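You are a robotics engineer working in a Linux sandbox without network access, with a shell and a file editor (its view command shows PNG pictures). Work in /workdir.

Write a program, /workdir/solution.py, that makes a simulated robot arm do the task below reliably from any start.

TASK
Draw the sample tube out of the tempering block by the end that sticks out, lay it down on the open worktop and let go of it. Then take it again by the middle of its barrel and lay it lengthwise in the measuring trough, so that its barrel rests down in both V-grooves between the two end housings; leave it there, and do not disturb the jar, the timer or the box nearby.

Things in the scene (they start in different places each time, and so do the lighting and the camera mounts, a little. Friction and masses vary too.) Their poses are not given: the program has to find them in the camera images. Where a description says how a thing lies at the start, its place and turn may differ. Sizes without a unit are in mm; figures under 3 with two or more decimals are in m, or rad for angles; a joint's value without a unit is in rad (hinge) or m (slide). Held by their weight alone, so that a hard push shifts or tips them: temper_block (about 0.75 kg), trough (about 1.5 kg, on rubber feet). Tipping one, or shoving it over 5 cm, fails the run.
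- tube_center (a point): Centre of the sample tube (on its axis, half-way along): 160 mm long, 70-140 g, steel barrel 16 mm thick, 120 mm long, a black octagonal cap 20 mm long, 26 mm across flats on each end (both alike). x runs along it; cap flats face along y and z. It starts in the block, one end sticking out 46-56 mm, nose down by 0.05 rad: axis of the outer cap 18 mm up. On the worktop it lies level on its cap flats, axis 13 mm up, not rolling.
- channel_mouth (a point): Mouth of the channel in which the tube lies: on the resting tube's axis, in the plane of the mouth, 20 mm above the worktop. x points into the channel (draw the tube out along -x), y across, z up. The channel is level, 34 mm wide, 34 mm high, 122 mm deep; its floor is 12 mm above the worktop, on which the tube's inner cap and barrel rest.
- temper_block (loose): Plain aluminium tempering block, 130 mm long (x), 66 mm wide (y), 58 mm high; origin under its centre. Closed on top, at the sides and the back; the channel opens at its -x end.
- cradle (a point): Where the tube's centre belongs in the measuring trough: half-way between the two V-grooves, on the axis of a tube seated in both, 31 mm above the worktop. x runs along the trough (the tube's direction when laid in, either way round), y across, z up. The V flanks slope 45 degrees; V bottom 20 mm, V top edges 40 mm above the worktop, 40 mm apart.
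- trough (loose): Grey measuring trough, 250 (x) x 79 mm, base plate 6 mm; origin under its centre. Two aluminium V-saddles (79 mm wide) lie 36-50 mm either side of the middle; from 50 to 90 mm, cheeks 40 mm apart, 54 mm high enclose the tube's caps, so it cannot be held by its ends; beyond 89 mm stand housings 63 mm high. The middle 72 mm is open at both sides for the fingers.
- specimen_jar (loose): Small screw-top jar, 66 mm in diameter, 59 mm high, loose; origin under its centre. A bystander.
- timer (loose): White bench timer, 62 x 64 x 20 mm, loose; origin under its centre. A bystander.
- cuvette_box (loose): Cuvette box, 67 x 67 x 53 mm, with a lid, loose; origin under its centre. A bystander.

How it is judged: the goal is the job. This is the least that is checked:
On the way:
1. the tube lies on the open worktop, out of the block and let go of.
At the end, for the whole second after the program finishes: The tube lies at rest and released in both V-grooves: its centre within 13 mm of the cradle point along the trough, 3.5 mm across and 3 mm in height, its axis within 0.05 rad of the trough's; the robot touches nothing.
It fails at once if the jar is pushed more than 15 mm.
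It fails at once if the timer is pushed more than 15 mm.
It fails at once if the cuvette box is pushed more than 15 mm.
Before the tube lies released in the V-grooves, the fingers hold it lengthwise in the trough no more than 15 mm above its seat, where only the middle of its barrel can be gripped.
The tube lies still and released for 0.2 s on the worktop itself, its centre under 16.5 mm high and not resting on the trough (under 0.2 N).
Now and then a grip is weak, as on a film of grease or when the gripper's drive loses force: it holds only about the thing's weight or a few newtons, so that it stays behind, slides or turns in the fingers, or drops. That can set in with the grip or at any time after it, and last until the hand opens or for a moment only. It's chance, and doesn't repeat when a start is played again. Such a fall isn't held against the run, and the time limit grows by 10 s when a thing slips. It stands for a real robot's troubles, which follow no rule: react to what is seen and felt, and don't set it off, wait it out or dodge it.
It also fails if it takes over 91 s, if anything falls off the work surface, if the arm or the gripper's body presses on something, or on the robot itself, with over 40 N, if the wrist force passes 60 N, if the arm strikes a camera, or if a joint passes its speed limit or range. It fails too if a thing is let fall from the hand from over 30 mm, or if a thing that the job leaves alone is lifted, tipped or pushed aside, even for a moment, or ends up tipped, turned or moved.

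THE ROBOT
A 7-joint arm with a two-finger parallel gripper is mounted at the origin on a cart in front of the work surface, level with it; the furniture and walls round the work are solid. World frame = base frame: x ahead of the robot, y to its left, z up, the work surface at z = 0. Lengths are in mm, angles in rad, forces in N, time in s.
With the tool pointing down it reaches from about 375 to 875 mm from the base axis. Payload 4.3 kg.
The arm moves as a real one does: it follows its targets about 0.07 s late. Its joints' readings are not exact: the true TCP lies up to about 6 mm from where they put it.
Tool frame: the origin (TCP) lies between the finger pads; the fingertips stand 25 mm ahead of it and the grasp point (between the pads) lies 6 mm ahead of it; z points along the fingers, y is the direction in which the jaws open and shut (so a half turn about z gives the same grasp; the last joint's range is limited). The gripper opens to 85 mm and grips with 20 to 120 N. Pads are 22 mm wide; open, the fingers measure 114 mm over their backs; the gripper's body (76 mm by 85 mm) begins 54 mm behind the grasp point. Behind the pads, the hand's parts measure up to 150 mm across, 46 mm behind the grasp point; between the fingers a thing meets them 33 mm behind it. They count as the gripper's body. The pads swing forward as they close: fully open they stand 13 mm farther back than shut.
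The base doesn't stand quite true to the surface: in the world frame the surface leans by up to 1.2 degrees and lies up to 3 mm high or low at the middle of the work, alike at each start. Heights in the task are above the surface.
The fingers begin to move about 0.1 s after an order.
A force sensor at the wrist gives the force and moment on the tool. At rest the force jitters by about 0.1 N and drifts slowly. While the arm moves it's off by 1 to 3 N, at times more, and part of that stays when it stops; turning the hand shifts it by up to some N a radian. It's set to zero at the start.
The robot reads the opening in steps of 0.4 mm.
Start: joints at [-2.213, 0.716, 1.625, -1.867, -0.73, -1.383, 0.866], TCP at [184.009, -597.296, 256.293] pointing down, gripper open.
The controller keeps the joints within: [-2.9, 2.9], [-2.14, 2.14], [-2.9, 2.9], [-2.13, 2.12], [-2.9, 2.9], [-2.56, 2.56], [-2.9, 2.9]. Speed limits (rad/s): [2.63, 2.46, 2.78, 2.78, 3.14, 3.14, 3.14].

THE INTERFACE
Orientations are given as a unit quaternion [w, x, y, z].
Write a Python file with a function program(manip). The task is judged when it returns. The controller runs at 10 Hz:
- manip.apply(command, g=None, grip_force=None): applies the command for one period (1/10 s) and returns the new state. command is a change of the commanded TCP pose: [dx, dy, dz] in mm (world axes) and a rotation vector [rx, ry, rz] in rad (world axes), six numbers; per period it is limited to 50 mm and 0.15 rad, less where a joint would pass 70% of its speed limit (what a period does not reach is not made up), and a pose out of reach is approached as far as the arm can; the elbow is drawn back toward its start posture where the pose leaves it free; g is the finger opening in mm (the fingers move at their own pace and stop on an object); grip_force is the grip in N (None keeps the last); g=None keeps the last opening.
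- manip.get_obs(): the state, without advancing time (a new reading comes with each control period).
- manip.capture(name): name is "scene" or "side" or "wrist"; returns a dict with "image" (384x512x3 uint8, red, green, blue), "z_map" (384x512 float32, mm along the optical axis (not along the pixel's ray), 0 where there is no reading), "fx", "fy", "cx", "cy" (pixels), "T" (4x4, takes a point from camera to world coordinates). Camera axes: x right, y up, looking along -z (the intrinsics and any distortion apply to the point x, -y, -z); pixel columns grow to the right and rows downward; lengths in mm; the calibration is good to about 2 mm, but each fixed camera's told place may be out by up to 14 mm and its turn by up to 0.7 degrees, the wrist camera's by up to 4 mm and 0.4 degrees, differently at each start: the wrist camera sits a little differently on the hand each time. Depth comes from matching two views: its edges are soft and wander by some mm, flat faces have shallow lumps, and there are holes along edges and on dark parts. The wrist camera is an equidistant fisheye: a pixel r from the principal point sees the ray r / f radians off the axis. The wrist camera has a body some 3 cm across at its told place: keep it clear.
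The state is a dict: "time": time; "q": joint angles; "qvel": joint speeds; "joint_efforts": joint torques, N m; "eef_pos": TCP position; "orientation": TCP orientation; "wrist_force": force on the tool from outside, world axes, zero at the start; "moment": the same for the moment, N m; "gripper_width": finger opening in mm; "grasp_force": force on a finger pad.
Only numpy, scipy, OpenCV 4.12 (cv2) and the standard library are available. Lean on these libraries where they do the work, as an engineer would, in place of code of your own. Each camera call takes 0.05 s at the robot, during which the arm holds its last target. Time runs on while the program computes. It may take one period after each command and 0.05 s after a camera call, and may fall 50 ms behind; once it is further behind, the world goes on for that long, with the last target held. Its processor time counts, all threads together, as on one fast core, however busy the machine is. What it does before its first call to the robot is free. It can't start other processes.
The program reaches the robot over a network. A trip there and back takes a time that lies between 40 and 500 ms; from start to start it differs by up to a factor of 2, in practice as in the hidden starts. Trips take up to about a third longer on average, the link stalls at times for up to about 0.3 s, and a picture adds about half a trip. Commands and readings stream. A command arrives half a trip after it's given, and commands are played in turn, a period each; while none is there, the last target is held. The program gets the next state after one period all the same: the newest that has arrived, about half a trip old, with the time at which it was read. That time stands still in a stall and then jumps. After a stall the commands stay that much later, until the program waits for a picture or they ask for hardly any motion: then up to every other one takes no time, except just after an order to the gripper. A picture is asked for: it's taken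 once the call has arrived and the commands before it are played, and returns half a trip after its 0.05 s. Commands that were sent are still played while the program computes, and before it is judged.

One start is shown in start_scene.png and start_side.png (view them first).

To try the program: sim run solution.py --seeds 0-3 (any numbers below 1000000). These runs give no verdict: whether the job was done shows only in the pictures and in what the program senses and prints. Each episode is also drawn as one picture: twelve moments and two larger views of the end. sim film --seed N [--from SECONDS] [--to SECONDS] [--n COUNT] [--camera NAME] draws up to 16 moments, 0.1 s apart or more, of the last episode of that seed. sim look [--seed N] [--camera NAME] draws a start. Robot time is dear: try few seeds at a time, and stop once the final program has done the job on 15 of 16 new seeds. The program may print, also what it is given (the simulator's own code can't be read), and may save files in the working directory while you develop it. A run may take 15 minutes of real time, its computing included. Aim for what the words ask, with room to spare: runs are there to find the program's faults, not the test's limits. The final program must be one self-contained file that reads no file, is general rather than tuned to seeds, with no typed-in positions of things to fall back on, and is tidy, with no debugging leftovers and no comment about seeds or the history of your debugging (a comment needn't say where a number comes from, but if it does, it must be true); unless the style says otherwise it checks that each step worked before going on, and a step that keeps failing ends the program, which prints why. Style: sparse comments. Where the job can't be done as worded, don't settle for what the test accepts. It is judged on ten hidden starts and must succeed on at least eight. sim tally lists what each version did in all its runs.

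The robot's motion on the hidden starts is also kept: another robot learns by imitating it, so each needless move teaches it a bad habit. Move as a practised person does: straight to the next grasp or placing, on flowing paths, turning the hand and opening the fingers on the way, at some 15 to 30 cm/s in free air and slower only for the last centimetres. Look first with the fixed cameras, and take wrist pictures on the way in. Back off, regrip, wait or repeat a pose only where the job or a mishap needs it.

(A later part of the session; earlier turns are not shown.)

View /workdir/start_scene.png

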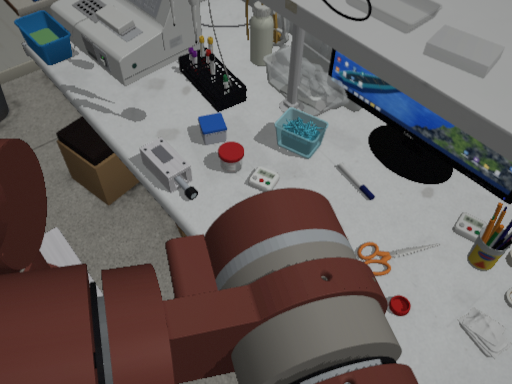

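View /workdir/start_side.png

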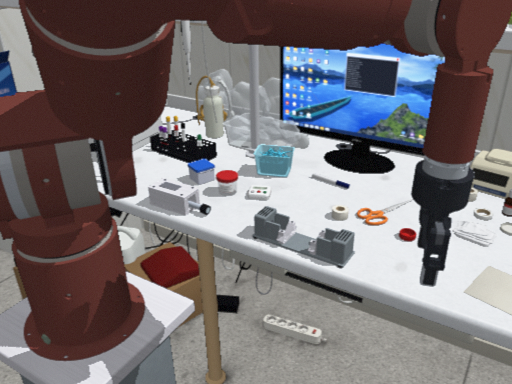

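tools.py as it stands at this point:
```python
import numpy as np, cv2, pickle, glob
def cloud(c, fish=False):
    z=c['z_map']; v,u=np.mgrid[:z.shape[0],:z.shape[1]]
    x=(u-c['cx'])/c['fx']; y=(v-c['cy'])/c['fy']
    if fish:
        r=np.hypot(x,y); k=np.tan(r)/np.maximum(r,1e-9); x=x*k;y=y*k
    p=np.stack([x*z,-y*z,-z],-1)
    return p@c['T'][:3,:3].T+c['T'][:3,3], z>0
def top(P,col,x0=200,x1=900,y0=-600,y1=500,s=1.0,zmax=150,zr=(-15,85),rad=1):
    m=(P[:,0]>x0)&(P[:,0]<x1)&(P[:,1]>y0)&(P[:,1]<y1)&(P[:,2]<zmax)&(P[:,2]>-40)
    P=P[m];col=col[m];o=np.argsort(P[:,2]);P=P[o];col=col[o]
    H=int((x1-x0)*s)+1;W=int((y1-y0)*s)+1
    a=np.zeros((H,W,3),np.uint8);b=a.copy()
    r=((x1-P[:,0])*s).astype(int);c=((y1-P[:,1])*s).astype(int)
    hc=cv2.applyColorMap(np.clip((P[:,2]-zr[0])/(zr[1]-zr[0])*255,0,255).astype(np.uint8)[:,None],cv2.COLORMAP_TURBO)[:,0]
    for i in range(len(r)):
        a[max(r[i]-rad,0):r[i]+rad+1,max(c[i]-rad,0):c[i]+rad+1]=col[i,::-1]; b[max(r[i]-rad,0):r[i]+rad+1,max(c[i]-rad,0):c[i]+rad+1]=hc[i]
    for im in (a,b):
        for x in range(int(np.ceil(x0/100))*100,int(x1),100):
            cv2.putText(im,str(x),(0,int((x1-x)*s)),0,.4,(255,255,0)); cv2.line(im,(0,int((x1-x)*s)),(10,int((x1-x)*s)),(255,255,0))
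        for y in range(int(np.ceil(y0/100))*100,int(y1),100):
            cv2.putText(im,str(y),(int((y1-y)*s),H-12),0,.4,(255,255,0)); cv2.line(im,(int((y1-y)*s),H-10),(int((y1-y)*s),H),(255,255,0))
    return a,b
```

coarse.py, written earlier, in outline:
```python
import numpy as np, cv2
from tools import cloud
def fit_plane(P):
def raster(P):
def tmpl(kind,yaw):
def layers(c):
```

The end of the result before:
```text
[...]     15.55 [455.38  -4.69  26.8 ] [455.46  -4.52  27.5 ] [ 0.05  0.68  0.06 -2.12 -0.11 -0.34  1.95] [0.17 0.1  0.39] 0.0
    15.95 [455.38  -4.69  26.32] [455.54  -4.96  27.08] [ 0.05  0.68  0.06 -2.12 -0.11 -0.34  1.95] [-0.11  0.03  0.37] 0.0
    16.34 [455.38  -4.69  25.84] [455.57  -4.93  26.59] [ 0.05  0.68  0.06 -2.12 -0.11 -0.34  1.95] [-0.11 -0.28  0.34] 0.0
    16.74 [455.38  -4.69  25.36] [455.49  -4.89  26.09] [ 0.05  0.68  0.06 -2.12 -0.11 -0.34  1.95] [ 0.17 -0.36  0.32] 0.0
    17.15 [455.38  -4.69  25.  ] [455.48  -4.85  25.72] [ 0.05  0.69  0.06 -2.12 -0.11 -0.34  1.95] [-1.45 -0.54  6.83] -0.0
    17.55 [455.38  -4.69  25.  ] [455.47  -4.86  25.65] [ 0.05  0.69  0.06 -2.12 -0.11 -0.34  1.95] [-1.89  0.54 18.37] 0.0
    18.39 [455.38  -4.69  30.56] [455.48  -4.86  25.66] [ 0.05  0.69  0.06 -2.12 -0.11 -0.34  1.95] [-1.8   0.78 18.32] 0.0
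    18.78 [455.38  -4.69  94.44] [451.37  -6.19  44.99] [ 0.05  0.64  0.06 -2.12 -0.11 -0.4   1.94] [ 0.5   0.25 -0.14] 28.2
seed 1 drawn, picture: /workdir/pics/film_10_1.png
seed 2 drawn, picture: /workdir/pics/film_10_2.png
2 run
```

```bash
cd /workdir; python -c "
from tools import *
for k,f in enumerate(sorted(glob.glob('data/e_*'))):
    log,pics=pickle.load(open(f,'rb'))
    W=[c for c in pics if c['name']=='wrist'][1:5];R=[]
    for c in W:
        P,v=cloud(c,True);h=cv2.applyColorMap(np.clip((P[...,2]+15)/100*255,0,255).astype(np.uint8),cv2.COLORMAP_TURBO);h[~v]=0
        R.append(np.vstack([c['image'][...,::-1],h]))
    cv2.imwrite(f'm{k}.png',np.hstack(R))
np.set_printoptions(precision=2,suppress=True,linewidth=200)
for p,q,o in log[40:135]:print(round(o['time'],2),p,o['eef_pos'],o['gripper_width'])
"
```

View /workdir/m0.png

View /workdir/m1.png

```text
5.94 [ 482.45 -291.13  115.17] [ 484.1  -290.83  114.6 ] 50.007999999999996
6.05 [ 482.31 -287.16  115.66] [ 483.81 -291.47  115.16] 50.007999999999996
6.15 [ 482.08 -280.78  116.44] [ 484.44 -292.06  115.91] 50.007999999999996
6.22 [ 481.77 -272.19  117.49] [ 484.14 -292.79  116.29] 50.007999999999996
6.34 [ 481.38 -261.61  118.79] [ 482.15 -288.92  115.98] 50.007999999999996
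6.44 [ 480.94 -249.21  120.31] [ 481.11 -282.23  116.44] 50.007999999999996
6.53 [ 480.43 -235.22  122.03] [ 480.9  -275.22  117.75] 50.007999999999996
6.63 [ 479.88 -219.82  123.92] [ 480.87 -263.8   119.83] 50.007999999999996
6.75 [ 479.28 -203.22  125.96] [ 480.53 -249.1   121.99] 50.007999999999996
6.82 [ 478.64 -185.62  128.12] [ 480.18 -239.78  123.22] 50.007999999999996
6.92 [ 477.98 -167.22  130.38] [ 479.58 -223.29  125.34] 50.007999999999996
7.03 [ 477.29 -148.21  132.71] [ 479.04 -205.24  127.61] 50.007999999999996
7.14 [ 476.59 -128.81  135.09] [ 478.41 -185.92  129.96] 50.007999999999996
7.24 [ 475.88 -109.2   137.5 ] [ 477.72 -167.29  132.17] 50.007999999999996
7.33 [475.18 -89.6  139.91] [ 477.01 -149.68  134.23] 50.007999999999996
7.44 [474.48 -70.19 142.29] [ 476.12 -128.46  136.71] 50.007999999999996
7.54 [473.79 -51.19 144.62] [ 475.24 -108.69  138.99] 50.007999999999996
7.63 [473.12 -32.78 146.88] [474.42 -90.6  141.08] 50.007999999999996
7.74 [472.49 -15.18 149.04] [473.48 -69.46 143.52] 50.007999999999996
7.84 [471.89   1.42 151.08] [473.03 -50.29 145.7 ] 50.007999999999996
7.92 [471.33  16.81 152.97] [472.94 -34.68 147.46] 50.007999999999996
8.04 [470.83  30.81 154.69] [473.1  -13.69 149.82] 50.007999999999996
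8.13 [470.38  43.2  156.21] [472.21   1.5  151.54] 50.007999999999996
8.24 [470.    53.79 157.51] [470.82  16.6  153.42] 50.007999999999996
8.32 [469.69  62.37 158.56] [469.5   25.93 154.51] 50.007999999999996
8.44 [469.46  68.75 159.34] [467.83  42.37 155.98] 50.007999999999996
8.53 [469.32  72.73 159.83] [468.88  53.62 157.42] 50.007999999999996
8.62 [469.27  74.1  160.  ] [469.74  62.12 158.72] 50.007999999999996
9.12 [469.27  74.1  153.76] [469.26  73.94 160.3 ] 50.007999999999996
9.22 [469.27  74.1  138.88] [469.28  73.94 160.32] 50.007999999999996
9.34 [469.27  74.1  121.12] [469.08  74.35 160.07] 50.007999999999996
9.43 [469.27  74.1  106.24] [470.37  75.92 156.09] 50.007999999999996
9.53 [469.27  74.1  100.  ] [473.32  76.64 142.85] 50.007999999999996
10.08 [468.67  70.71  97.64] [470.2   75.41 102.14] 50.007999999999996
10.18 [467.1   61.79  91.41] [470.66  74.77 102.71] 50.007999999999996
10.28 [464.87  49.17  82.6 ] [471.33  74.83 102.61] 50.007999999999996
10.38 [462.32  34.7   72.5 ] [472.38  70.91 100.43] 37.976
10.49 [459.77  20.24  62.4 ] [469.96  57.83  92.53] 21.807999999999996
10.58 [457.55   7.62  53.59] [466.74  43.91  83.33] 7.896
10.67 [455.97  -1.3   47.36] [464.    31.34  74.23] 0.0
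10.78 [455.38  -4.69  45.  ] [460.2   16.38  61.85] 0.0
11.24 [455.38  -4.69  43.54] [455.06  -6.29  44.91] 0.0
11.35 [455.38  -4.69  40.07] [455.38  -6.26  45.38] 0.0
11.45 [455.38  -4.69  35.93] [455.49  -6.12  45.47] 0.0
11.56 [455.38  -4.69  32.46] [457.11  -5.69  44.75] 0.0
11.65 [455.38  -4.69  31.  ] [457.6   -4.9   41.51] 0.0
11.76 [455.38  -4.69  31.  ] [456.35  -3.75  35.76] 0.0
11.83 [455.38  -4.69  31.  ] [455.35  -3.87  32.4 ] 0.0
11.95 [455.38  -4.69  31.  ] [454.53  -4.66  30.04] 0.0
12.03 [455.38  -4.69  31.  ] [454.52  -4.83  30.03] 0.0
12.14 [455.38  -4.69  30.88] [454.52  -4.83  30.04] 0.0
12.25 [455.38  -4.69  30.76] [454.73  -4.82  30.32] 0.0
12.35 [455.38  -4.69  30.64] [455.09  -4.8   30.82] 0.0
12.44 [455.38  -4.69  30.52] [455.31  -4.79  31.12] 0.0
12.55 [455.38  -4.69  30.4 ] [455.34  -4.79  31.16] 0.0
12.65 [455.38  -4.69  30.28] [455.34  -4.79  31.16] 0.0
12.75 [455.38  -4.69  30.16] [455.74  -4.71  31.16] 0.0
12.86 [455.38  -4.69  30.04] [455.81  -4.69  31.16] 0.0
12.94 [455.38  -4.69  29.92] [455.81  -4.69  31.16] 0.0
13.04 [455.38  -4.69  29.8 ] [455.77  -4.95  31.2 ] 0.0
13.14 [455.38  -4.69  29.68] [456.03  -5.11  31.23] 0.0
13.26 [455.38  -4.69  29.56] [456.17  -4.87  31.24] 0.0
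13.36 [455.38  -4.69  29.44] [456.02  -4.75  31.02] 0.0
13.44 [455.38  -4.69  29.32] [455.72  -4.76  30.61] 0.0
13.54 [455.38  -4.69  29.2 ] [455.45  -4.76  30.12] 0.0
13.65 [455.38  -4.69  29.08] [455.54  -4.71  29.79] 0.0
13.75 [455.38  -4.69  28.96] [455.46  -4.71  29.66] 0.0
13.86 [455.38  -4.69  28.84] [455.39  -4.7   29.57] 0.0
13.95 [455.38  -4.69  28.72] [455.31  -4.71  29.47] 0.0
14.05 [455.38  -4.69  28.6 ] [455.55  -4.65  29.34] 0.0
14.15 [455.38  -4.69  28.48] [455.54  -4.64  29.19] 0.0
14.25 [455.38  -4.69  28.36] [455.43  -4.64  29.05] 0.0
14.33 [455.38  -4.69  28.24] [455.35  -4.66  28.94] 0.0
14.45 [455.38  -4.69  28.12] [455.32  -4.95  28.85] 0.0
14.53 [455.38  -4.69  28.  ] [455.52  -5.01  28.77] 0.0
14.64 [455.38  -4.69  27.88] [455.43  -5.02  28.63] 0.0
14.76 [455.38  -4.69  27.76] [455.33  -5.02  28.48] 0.0
14.85 [455.38  -4.69  27.64] [455.25  -5.03  28.37] 0.0
14.96 [455.38  -4.69  27.52] [455.5   -4.95  28.23] 0.0
15.05 [455.38  -4.69  27.4 ] [455.48  -4.94  28.11] 0.0
15.15 [455.38  -4.69  27.28] [455.4   -4.96  28.  ] 0.0
15.23 [455.38  -4.69  27.16] [455.31  -4.81  27.88] 0.0
15.35 [455.38  -4.69  27.04] [455.31  -4.6   27.74] 0.0
15.46 [455.38  -4.69  26.92] [455.53  -4.53  27.61] 0.0
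15.55 [455.38  -4.69  26.8 ] [455.46  -4.52  27.5 ] 0.0
15.65 [455.38  -4.69  26.68] [455.36  -4.53  27.37] 0.0
15.75 [455.38  -4.69  26.56] [455.28  -4.53  27.24] 0.0
15.85 [455.38  -4.69  26.44] [455.49  -4.64  27.15] 0.0
15.95 [455.38  -4.69  26.32] [455.54  -4.96  27.08] 0.0
16.05 [455.38  -4.69  26.2 ] [455.45  -4.99  26.96] 0.0
16.14 [455.38  -4.69  26.08] [455.36  -5.    26.84] 0.0
16.25 [455.38  -4.69  25.96] [455.35  -4.99  26.71] 0.0
16.34 [455.38  -4.69  25.84] [455.57  -4.93  26.59] 0.0
16.45 [455.38  -4.69  25.72] [455.49  -4.93  26.46] 0.0
16.54 [455.38  -4.69  25.6 ] [455.41  -4.92  26.33] 0.0
```

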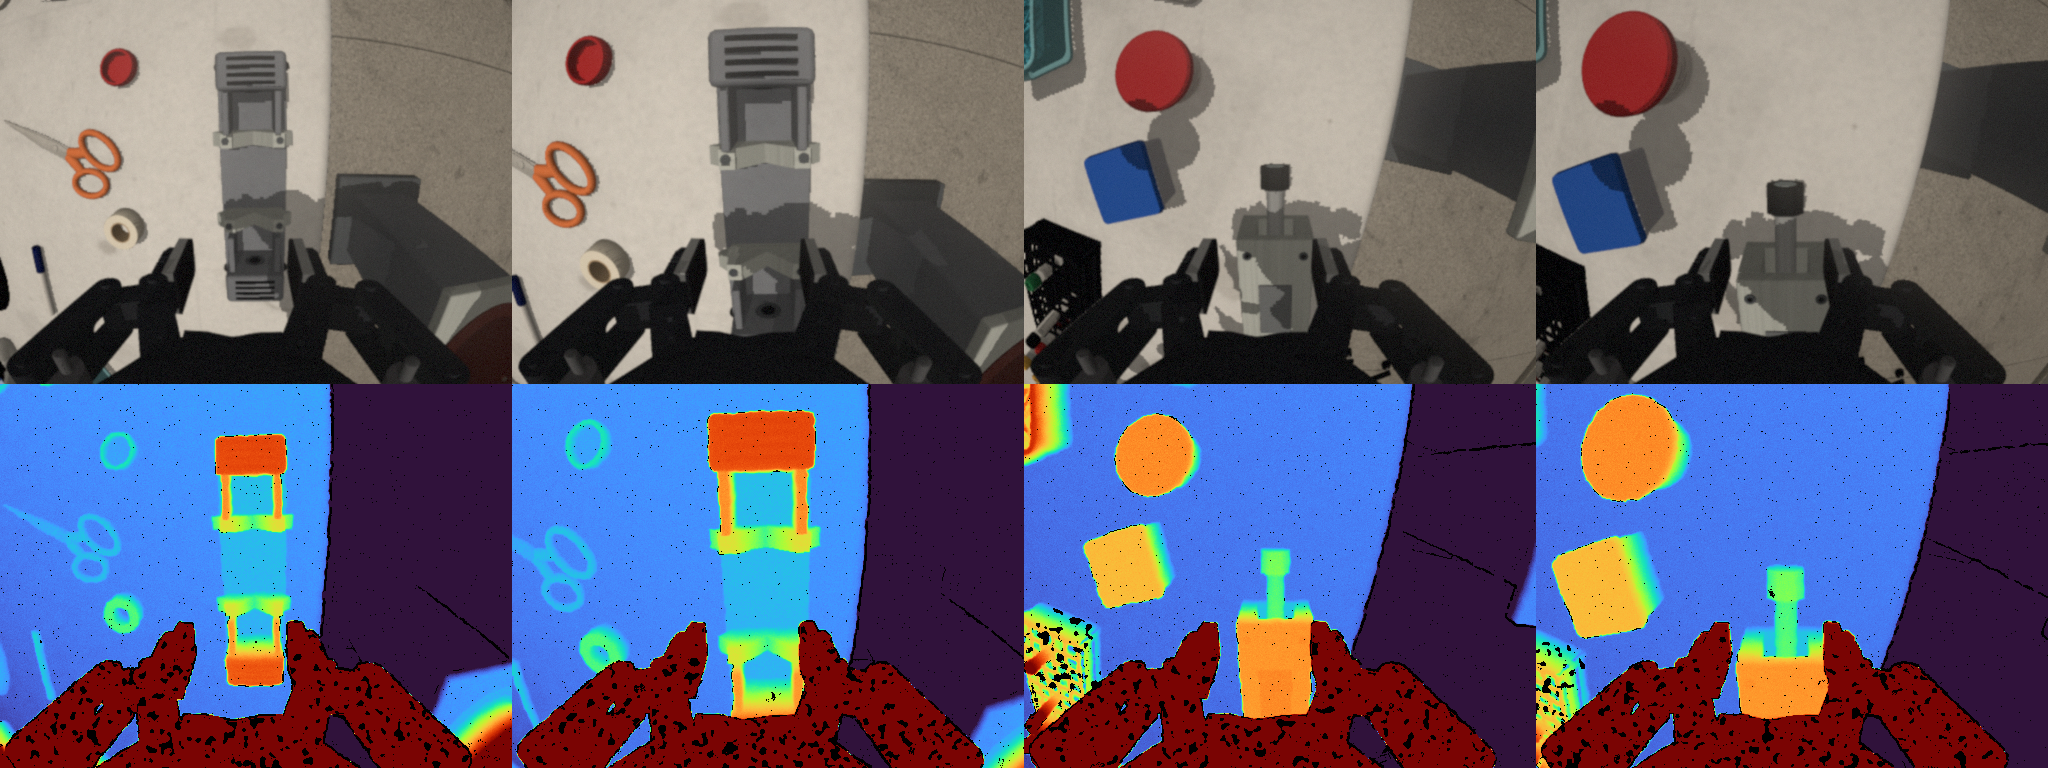

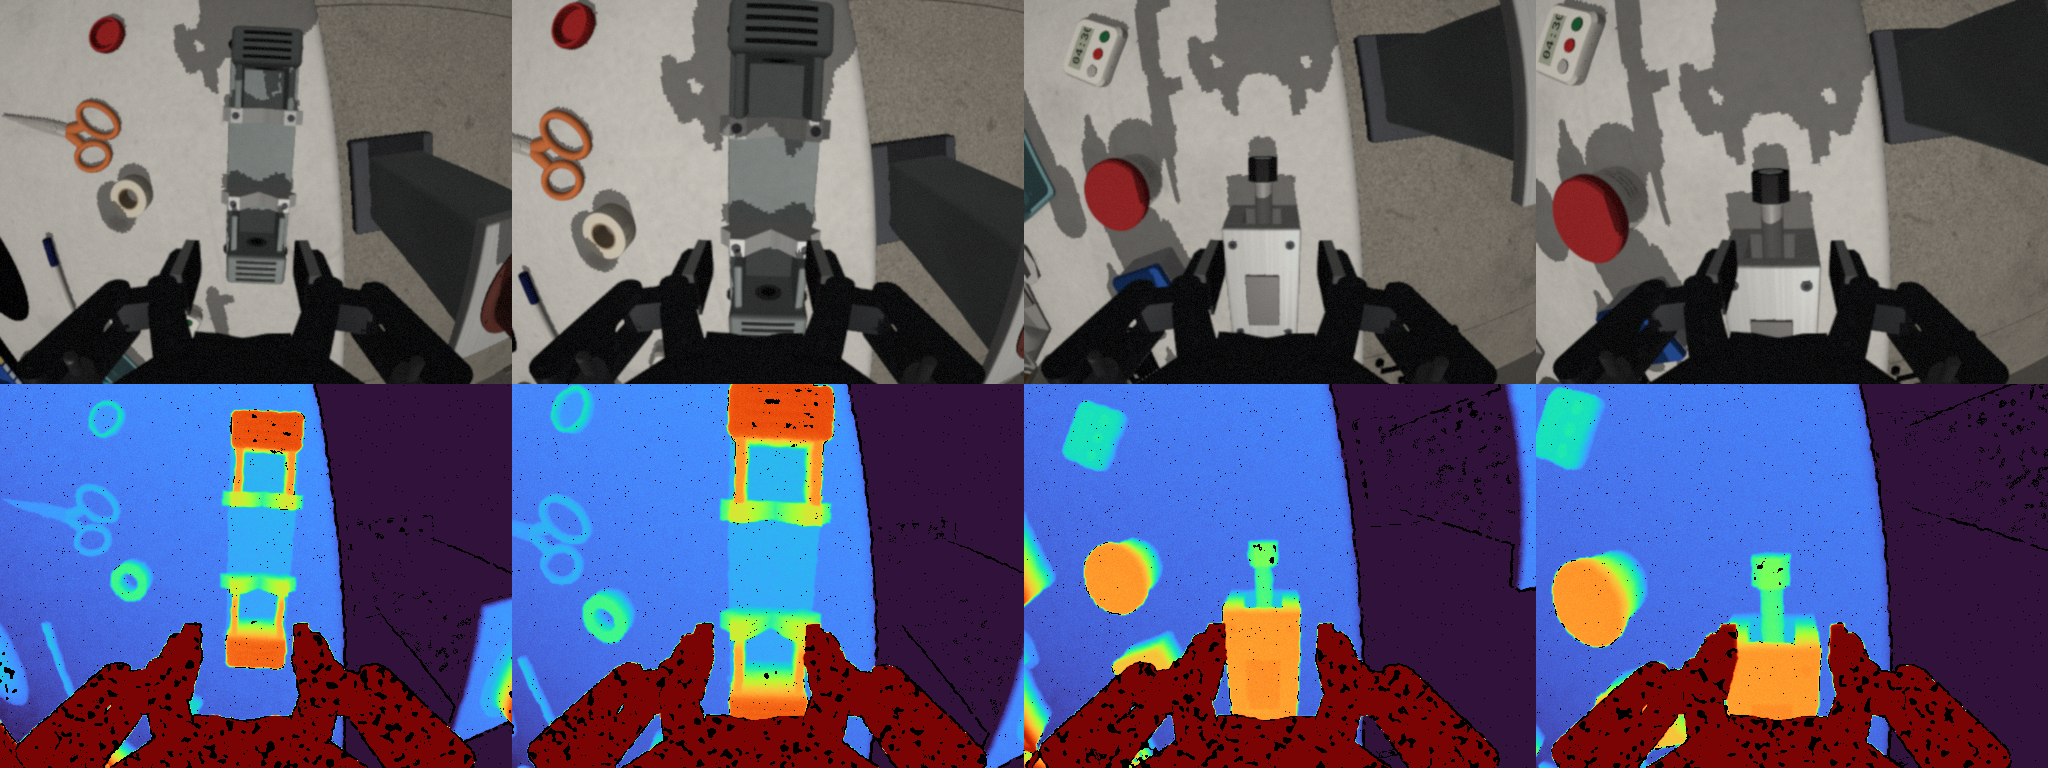

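```bash
cd /workdir; cat > an1.py <<'E'
from tools import *
from coarse import fit_plane
from scipy.spatial.transform import Rotation as Ro
np.set_printoptions(precision=3,suppress=True,linewidth=200)
R=[]
for k,f in enumerate(sorted(glob.glob('data/e_*'))):
    log,pics=pickle.load(open(f,'rb'))
    W=[c for c in pics if c['name']=='wrist']
    tp=W[6]['obs']['eef_pos'];print('touch',tp)
    for c in W:
        o=c['obs'];H=np.eye(4);H[:3,:3]=Ro.from_quat(o['orientation'],scalar_first=True).as_matrix();H[:3,3]=o['eef_pos']
        X=np.linalg.inv(H)@c['T']
        P,v=cloud(c,True);P=P[v];Q=P[(np.linalg.norm(P[:,:2]-c['T'][:2,3],axis=1)<220)&(P[:,2]<12)]
        if len(Q[abs(Q[:,2])<35])<100:print(X);continue
        pl=fit_plane(Q);r=Q[:,2]-Q[:,:2]@pl[:2]-pl[2]
        print(o['eef_pos'],o['eef_pos']-c['cmd'][0],(Ro.from_matrix(H[:3,:3])*Ro.from_quat(c['cmd'][1]).inv()).as_rotvec(),X[:3,3],pl[:2]*1e3,'z at touch',round(pl[:2]@tp[:2]+pl[2],2),'z below',round(pl[:2]@o['eef_pos'][:2]+pl[2],2),r[abs(r)<4].std().round(2))
    P,v=cloud(W[1],True);t=W[1]['obs']['eef_pos']
    a,b=top(P[v],W[1]['image'][v],t[0]-70,t[0]+70,t[1]-160,t[1]+160,s=3,zmax=90);R.append(np.hstack([a,b]))
    P,v=cloud(W[2],True);t=W[2]['obs']['eef_pos']
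    a,b=top(P[v],W[2]['image'][v],t[0]-70,t[0]+70,t[1]-160,t[1]+160,s=3,zmax=80);R.append(np.hstack([a,b]))
cv2.imwrite('m.png',np.vstack([r[:420,:1920] for r in R]))
E
python an1.py
cat > kfit.py <<'E'
from tools import *
from scipy.spatial.transform import Rotation as Ro
from scipy.optimize import least_squares
import itertools,kin
D=[]
for f in sorted(glob.glob('data/e_*')):
    D+=[o for _,_,o in pickle.load(open(f,'rb'))[0][:130:4]]
q=np.array([o['q'] for o in D]);p=np.array([o['eef_pos'] for o in D]);R=Ro.from_quat([o['orientation'] for o in D],scalar_first=True)
def fk(q,x):
    r=Ro.identity(len(q));t=np.zeros((len(q),3))
    for i,(a,w) in enumerate(kin.L):
        t=t+r.apply(np.array(a,float));r=r*Ro.from_quat(w,scalar_first=True)*Ro.from_rotvec(np.outer(q[:,i]+x[i],[0,0,1]))
    return t+r.apply([0,0,x[7]])+[0,0,x[8]],r
def res(x):
    t,r=fk(q,x);return np.r_[(t-p).ravel(),300*(r*R.inv()).as_rotvec().ravel()]
rng=np.random.default_rng(0);best=[]
for i in range(15):
    s=least_squares(res,np.r_[rng.uniform(-3,3,7),200,0],max_nfev=40);best.append((np.sqrt(np.mean(s.fun**2)),s.x.round(3)))
best.sort(key=lambda b:b[0]);print(*best[:3],sep='\n')
E
python kfit.py
```

View /workdir/m.png

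```text
touch [509.75   60.097  24.22 ]
[ 183.826 -597.204  256.196] [-0.052 -0.072  0.296] [-0.001  0.    -0.   ] [  76.766    3.787 -117.787] [ 98.291 -12.551] z at touch 8.08 z below -15.7 1.47
[ 472.998 -357.113  200.338] [0.498 0.387 0.338] [-0.    -0.     0.001] [  76.898    4.212 -117.672] [ -9.475 -11.415] z at touch -1.76 z below 3.35 0.94
[ 471.76  -357.36   112.984] [-0.74   0.14  -2.016] [ 0.002  0.003 -0.001] [  77.52     3.375 -120.228] [ -9.707 -12.03 ] z at touch -2.1 z below 3.29 0.9
[495.908 139.003 160.381] [ 0.175 -0.092  0.381] [-0.001  0.     0.   ] [  77.157    3.841 -117.754] [-5.312 -7.997] z at touch 0.25 z below -0.31 0.81
[494.601 139.054  97.207] [-1.132 -0.041 -2.793] [-0.003  0.006  0.002] [  77.409    3.457 -121.212] [-5.526 -7.551] z at touch 0.17 z below -0.34 0.76
[508.451  58.448  43.915] [-1.174 -1.863 -1.085] [-0.001  0.004 -0.002] [  75.11     3.943 -118.505] [-5.766 -8.407] z at touch 0.2 z below 0.22 0.71
[509.75   60.097  24.22 ] [ 0.125 -0.213  0.78 ] [-0.001  0.     0.   ] [  76.771    3.788 -117.782] [-6.051 -8.594] z at touch 0.2 z below 0.2 0.69
[511.083  60.926 102.411] [1.458 0.616 2.411] [-0.    -0.005  0.001] [  76.111    5.47  -115.558] [-5.736 -8.634] z at touch 0.22 z below 0.21 0.74
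touch [455.471  -4.863  25.655]
[ 183.821 -597.203  256.201] [-0.065 -0.069  0.297] [-0.001  0.    -0.   ] [  76.769    3.78  -117.78 ] [ 65.214 -17.707] z at touch -3.88 z below -11.11 1.42
[ 483.347 -291.81   200.2  ] [0.847 0.69  0.2  ] [ 0.001 -0.002  0.001] [  77.062    4.08  -117.739] [-13.667 -13.083] z at touch -2.34 z below 1.03 0.95
[ 482.819 -292.689  113.885] [ 0.319 -0.189 -1.115] [-0.     0.003 -0.001] [  79.694    5.234 -119.847] [-12.905 -13.36 ] z at touch -2.2 z below 1.29 0.9
[469.279  73.952 160.304] [ 0.012 -0.143  0.304] [-0.001  0.     0.   ] [  77.498    3.678 -117.635] [ -9.312 -10.133] z at touch -0.06 z below -0.98 0.84
[469.316  75.744  99.681] [ 0.049  1.649 -0.319] [-0.     0.002  0.001] [  77.166    3.221 -116.444] [ -8.997 -10.035] z at touch 0.08 z below -0.86 0.8
[454.86   -6.305  44.63 ] [-0.515 -1.615 -0.37 ] [-0.002  0.002 -0.001] [  74.587    3.709 -119.307] [ -9.346 -11.157] z at touch 0.18 z below 0.2 0.76
[455.471  -4.863  25.655] [ 0.096 -0.174  0.655] [-0.001  0.    -0.   ] [  76.761    3.782 -117.786] [ -9.19  -11.666] z at touch 0.14 z below 0.14 0.75
[454.828  -5.122  99.587] [-0.547 -0.432 -0.413] [-0.002  0.001  0.001] [  76.236    2.893 -120.974] [ -9.71  -10.638] z at touch 0.11 z below 0.12 0.77
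(np.float64(19.665627035258716), array([-2.58000e-01, -1.59800e+00,  2.84600e+00, -2.61000e-01,
       -5.80000e-02,  3.22000e-01,  2.93400e+00,  3.73236e+02,
        2.58866e+02]))
(np.float64(19.66562704014824), array([-2.58000e-01, -1.59800e+00,  2.84600e+00, -2.61000e-01,
       -5.80000e-02,  3.22000e-01, -3.34900e+00,  3.73268e+02,
        2.58897e+02]))
(np.float64(33.39401968819986), array([-7.00000e-03, -1.48600e+00,  5.20000e-02,  4.54300e+00,
       -3.60400e+00,  3.04000e-01, -2.41100e+00, -2.62268e+02,
       -2.56007e+02]))
```

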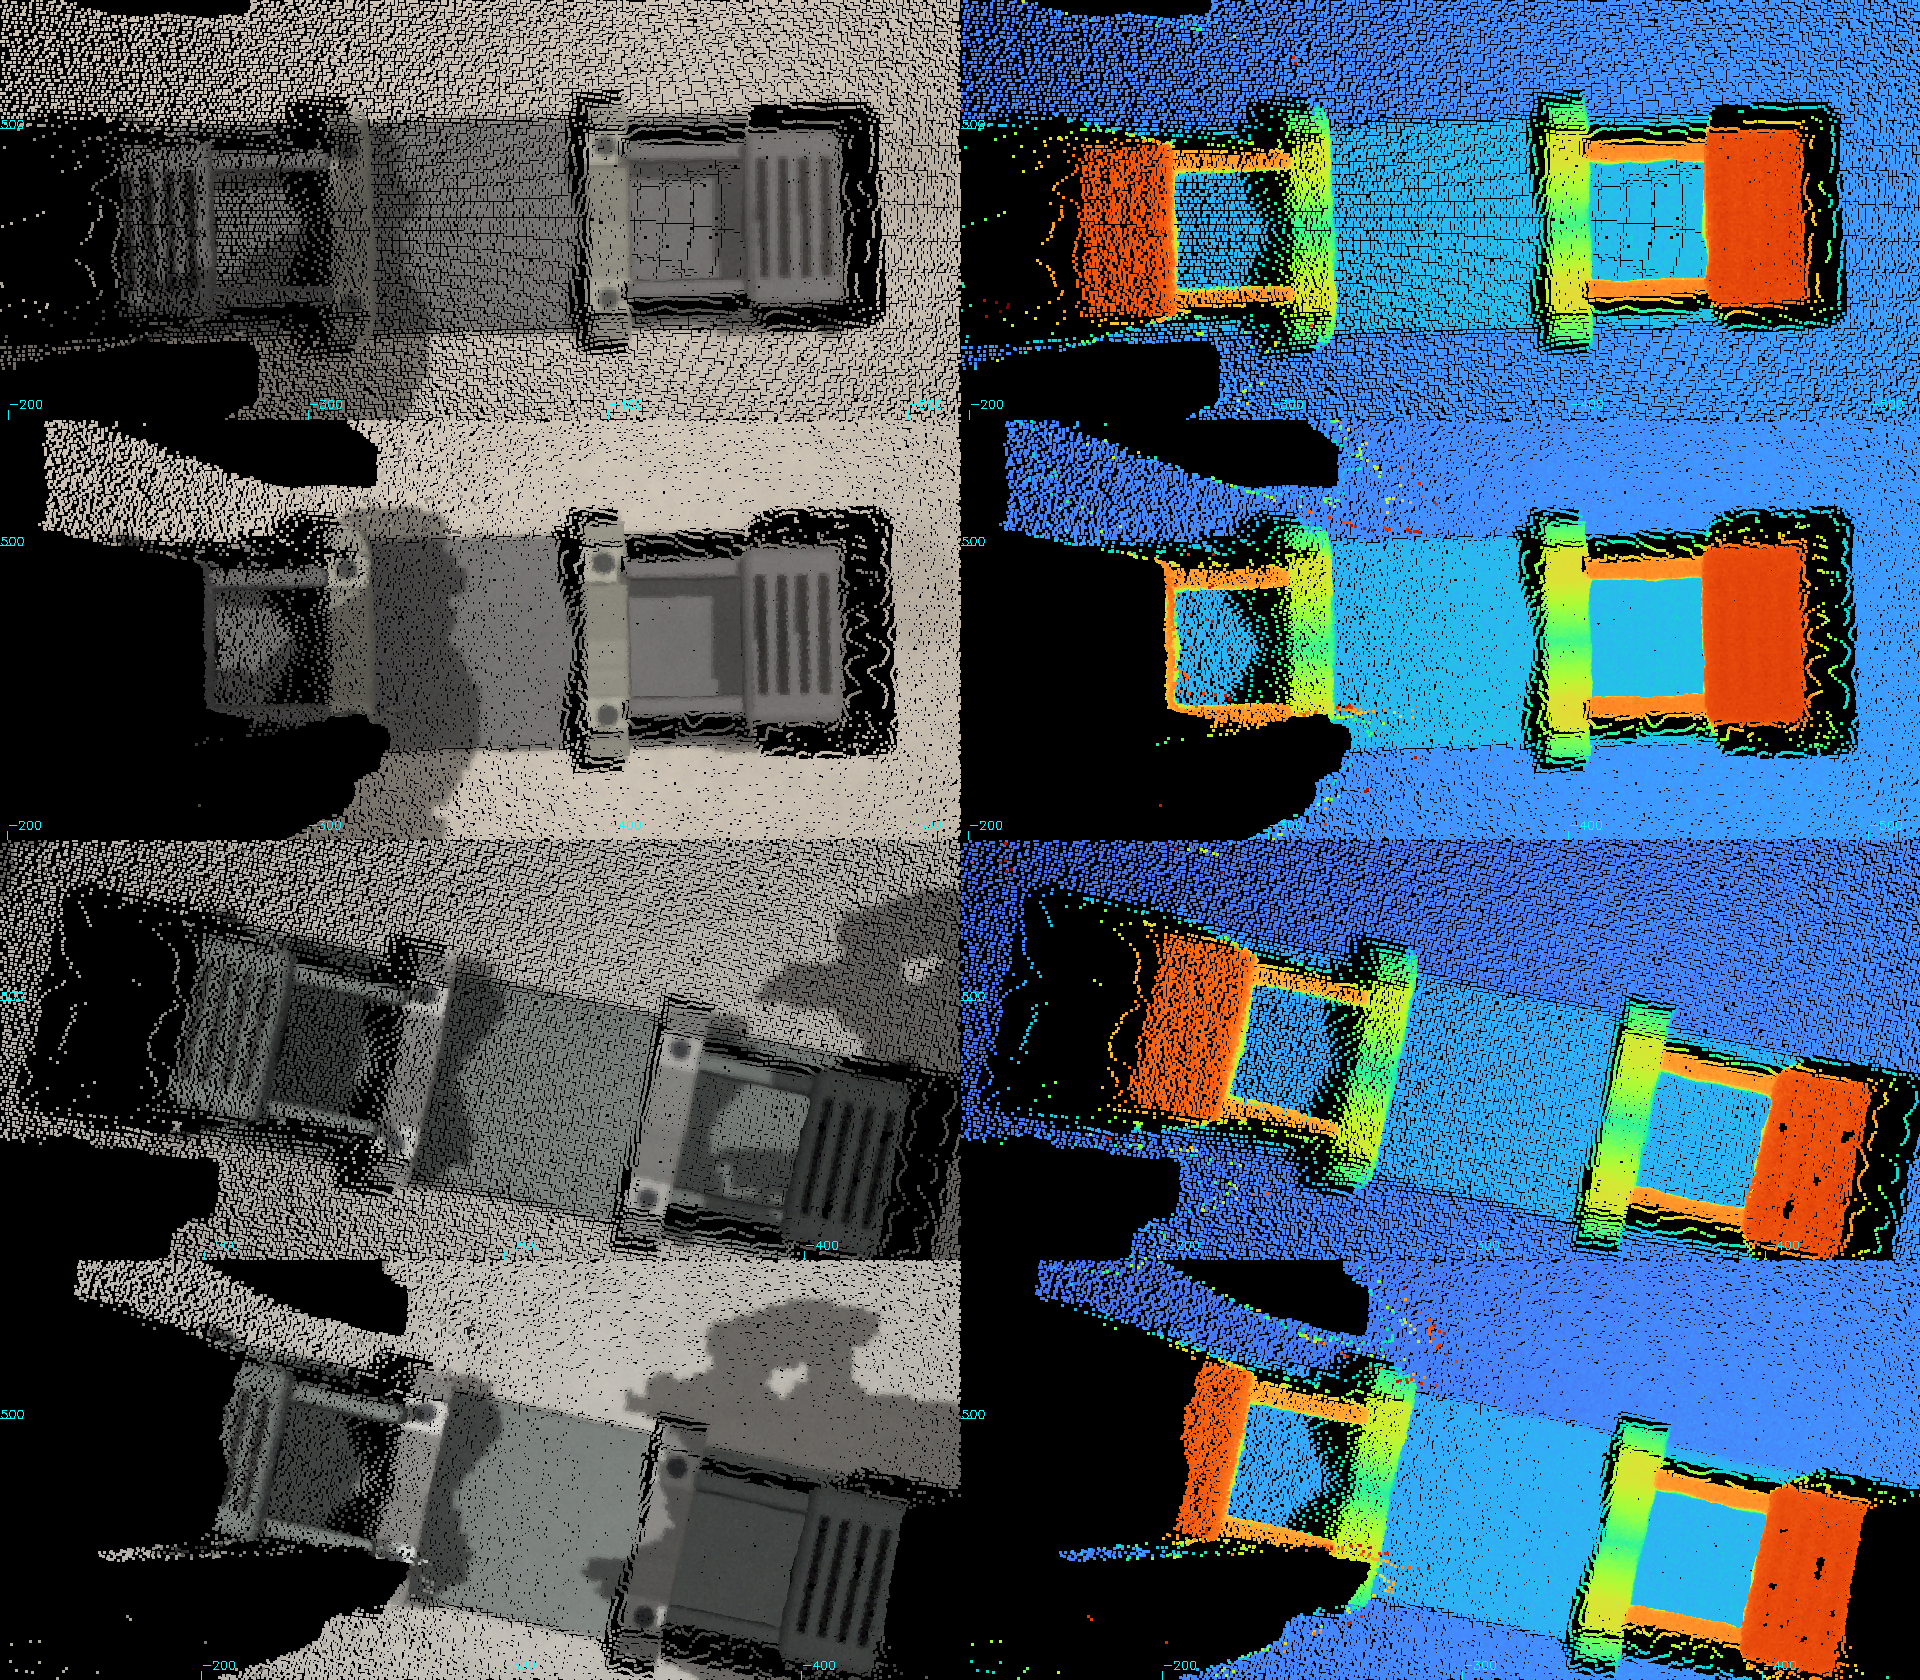

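```bash
cd /workdir; cat > an2.py <<'E'
from tools import *
from scipy.spatial.transform import Rotation as Ro
np.set_printoptions(precision=3,suppress=True,linewidth=200)
d=pickle.load(open(sorted(glob.glob('data/s*'))[0],'rb'));o=d['obs']
H=np.eye(4);H[:3,:3]=Ro.from_quat(o['orientation'],scalar_first=True).as_matrix();H[:3,3]=o['eef_pos']
C=[]
for f in sorted(glob.glob('data/e_*')):
    W=[c for c in pickle.load(open(f,'rb'))[1] if c['name']=='wrist'];C+=[W[0],W[3],W[6]]
o=W[6]['obs'];H=np.eye(4);H[:3,:3]=Ro.from_quat(o['orientation'],scalar_first=True).as_matrix();H[:3,3]=o['eef_pos']
X=np.linalg.inv(H)@W[6]['T'];print(X);np.save('X.npy',X)
R=[]
for c in C:
    P,v=cloud(dict(c,T=X),True);v&=P[...,2]<(24 if c['obs']['gripper_width']<1 else 30);col=np.clip(c['image'][v][:,::-1]*2.5,0,255);P=P[v]
    a=np.full((420,640,3),255,np.uint8);b=a.copy()
    for im,(i,j,o_) in ((a,(1,2,320)),(b,(1,0,210))):
        u=(320+P[:,i]*4).astype(int);w=(o_-P[:,j]*4*(1 if j==0 else -1)-(0 if j==0 else 20)).astype(int);m=(u>=0)&(u<640)&(w>=0)&(w<420);im[w[m],u[m]]=col[m]
        cv2.line(im,(320,0),(320,420),(0,0,255));cv2.line(im,(0,o_-(0 if j==0 else 20)),(640,o_-(0 if j==0 else 20)),(0,0,255))
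    im=cv2.resize(np.clip(c['image'][200:384,116:396,::-1]*2.,0,255).astype(np.uint8),(640,420))
    R.append(np.hstack([im,a,b]))
cv2.imwrite('m.png',np.vstack([R[0],R[3],R[1],R[4]]))
E
python an2.py
```

View /workdir/m.png

```text
[[  -0.       0.955    0.296   76.761]
 [   1.       0.       0.       3.782]
 [   0.       0.296   -0.955 -117.786]
 [   0.       0.       0.       1.   ]]
```

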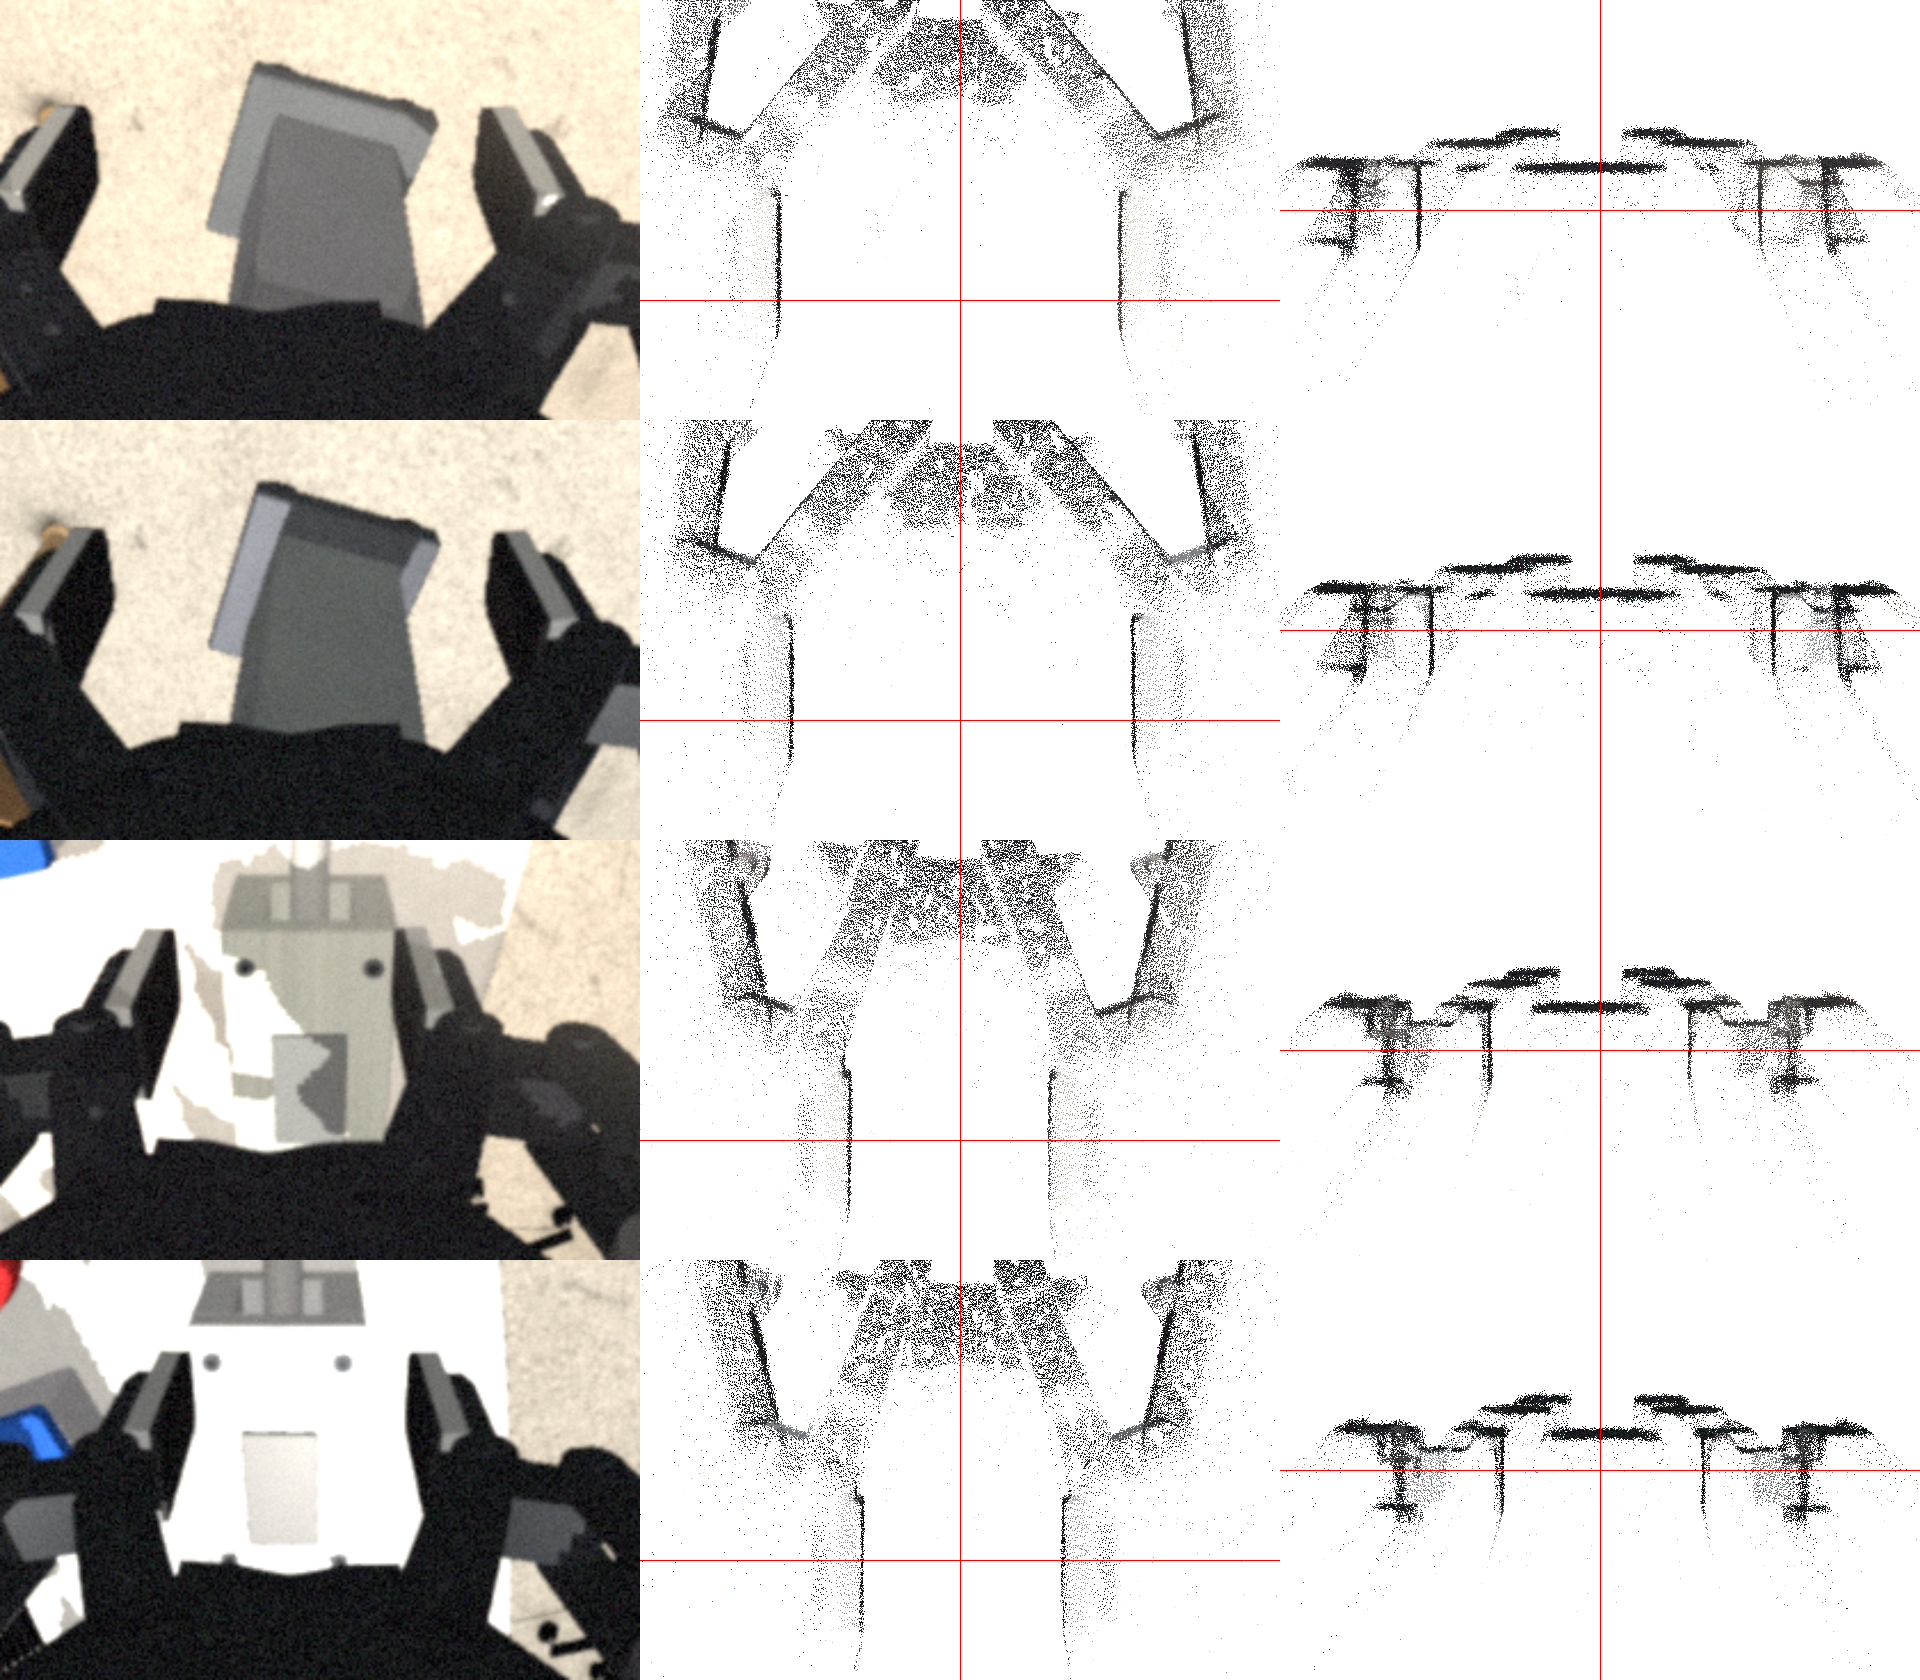

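```bash
cd /workdir; cat > an3.py <<'E'
from tools import *
np.set_printoptions(precision=3,suppress=True,linewidth=200)
X=np.load('X.npy')
C=[pickle.load(open(f,'rb'))['wrist'] for f in sorted(glob.glob('data/s*'))]+[pickle.load(open(f,'rb'))[1][2] for f in sorted(glob.glob('data/e_*'))]
a=np.full((900,1500,3),255,np.uint8)
for n,c in enumerate(C):
    P,v=cloud(dict(c,T=X),True);P=P[v&(P[...,2]<30)];x,y,z=P.T
    pad=(abs(x)<6)&(z>-18)&(z<2)
    l,r=[np.median(y[pad&(abs(s*y-42.6)<7)]) for s in (-1,1)];dy=(l+r)/2
    ay=abs(y-dy)
    m=(ay>44.5)&(ay<48)&(z>-18)&(z<2)&(abs(x-11)<6);dx=np.median(x[m])-11
    x=x-dx
    m2=(x>-8)&(x<10)&(ay>28)&(ay<44)&(z<-35)&(abs(z-(ay-42)*1.09+50)<7)
    A=np.c_[ay[m2]-36,np.ones(m2.sum())];k=np.linalg.lstsq(A,z[m2],rcond=None)[0]
    e=z[m2]-1.09*(ay[m2]-36)
    m3=(ay>62)&(ay<72)&(z<-48)&(z>-70)&(abs(x-12)<5)
    m4=(ay<15)&(z<-56)&(z>-66)&(abs(x-11)<4)
    print(n,'w',round(r-l,2),'dy',round(dy,2),'dx',round(dx,2),m.sum(),k,np.median(e).round(2),[np.median(e[s*y[m2]>0]).round(2) for s in (-1,1)],m2.sum(),[np.median(x[m3&(s*y>0)]).round(2) for s in (-1,1)],np.median(x[m4]).round(2))
E
python an3.py
cat > kfit.py <<'E'
from tools import *
from scipy.spatial.transform import Rotation as Ro
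from scipy.optimize import least_squares
np.set_printoptions(precision=3,suppress=True,linewidth=200)
D=[]
for f in sorted(glob.glob('data/e_*')):
    D+=[o for _,_,o in pickle.load(open(f,'rb'))[0][:130:3]]
q=np.array([o['q'] for o in D]);p=np.array([o['eef_pos'] for o in D]);R=Ro.from_quat([o['orientation'] for o in D],scalar_first=True)
def rot(q,s):
    r=Ro.identity(len(q));rs=[]
    for i in range(7):
        r=r*Ro.from_rotvec(np.outer(q[:,i]*s[i],[0,0,1] if i%2==0 else [0,1,0]));rs.append(r)
    return rs
import itertools
B=[]
for s in itertools.product([1,-1],repeat=6):
    s=(1,)+s;e=rot(q,s)[-1].inv()*R;B.append(((e*e[0].inv()).magnitude().max(),s,e[0].as_rotvec()))
B.sort(key=lambda b:b[0]);print(*B[:4],sep='\n')
s=B[0][1];rs=rot(q,s)
A=np.concatenate([np.tile([[0],[0],[1.]],(len(q),1,1))]+[r.as_matrix()[:,:,[0,1,2] if i in(0,2,4,) else [2]] for i,r in enumerate(rs) if i!=6],2).reshape(len(q)*3,-1)
x,res,rk,_=np.linalg.lstsq(A,p.ravel(),rcond=1e-6);print(x,rk,A.shape,np.abs(A@x-p.ravel()).max())
E
python kfit.py
```

```text
0 w 85.56 dy 0.61 dx -1.87 322 [  1.252 -58.623] -58.22 [np.float64(-58.54), np.float64(-58.09)] 426 [np.float64(12.17), np.float64(11.8)] 11.05
1 w 85.28 dy -2.64 dx -0.44 345 [  1.113 -59.392] -59.56 [np.float64(-59.57), np.float64(-59.54)] 422 [np.float64(11.9), np.float64(12.27)] 11.18
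2 w 85.43 dy 0.39 dx 1.5 328 [  1.112 -60.461] -60.58 [np.float64(-60.7), np.float64(-60.49)] 487 [np.float64(12.08), np.float64(12.04)] 11.12
3 w 84.91 dy 1.42 dx -0.6 323 [  1.153 -60.179] -60.11 [np.float64(-60.01), np.float64(-60.24)] 409 [np.float64(11.96), np.float64(12.18)] 11.12
4 w 85.31 dy 0.19 dx 1.82 321 [  1.253 -56.107] -55.68 [np.float64(-55.72), np.float64(-55.62)] 589 [np.float64(11.96), np.float64(12.44)] 11.22
5 w 85.8 dy 1.16 dx 3.78 324 [  1.239 -57.21 ] -56.8 [np.float64(-56.94), np.float64(-56.66)] 543 [np.float64(12.06), np.float64(11.67)] 10.94
6 w 85.17 dy -2.59 dx -0.36 338 [  1.13  -59.393] -59.5 [np.float64(-59.6), np.float64(-59.39)] 419 [np.float64(11.89), np.float64(12.17)] 11.1
7 w 85.43 dy 0.61 dx -1.89 333 [  1.226 -58.741] -58.39 [np.float64(-58.49), np.float64(-58.32)] 429 [np.float64(12.16), np.float64(11.78)] 11.02
(np.float64(6.803471400373662e-16), (1, 1, 1, -1, 1, -1, 1), array([-0.   ,  0.   ,  3.142]))
(np.float64(0.023498672157971277), (1, -1, 1, 1, 1, 1, 1), array([ 0.001, -0.001,  3.142]))
(np.float64(1.0768472230727566), (1, 1, 1, 1, -1, -1, -1), array([ 2.76 ,  0.552, -0.487]))
(np.float64(1.0959896836216911), (1, -1, 1, -1, -1, 1, -1), array([-2.761, -0.552, -0.486]))
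[182.325  -0.    110.5   182.325 246.055   0.    -90.    246.055 195.63    0.    -69.2   195.63  347.86 ] 10 (264, 13) 5.115907697472721e-13
```

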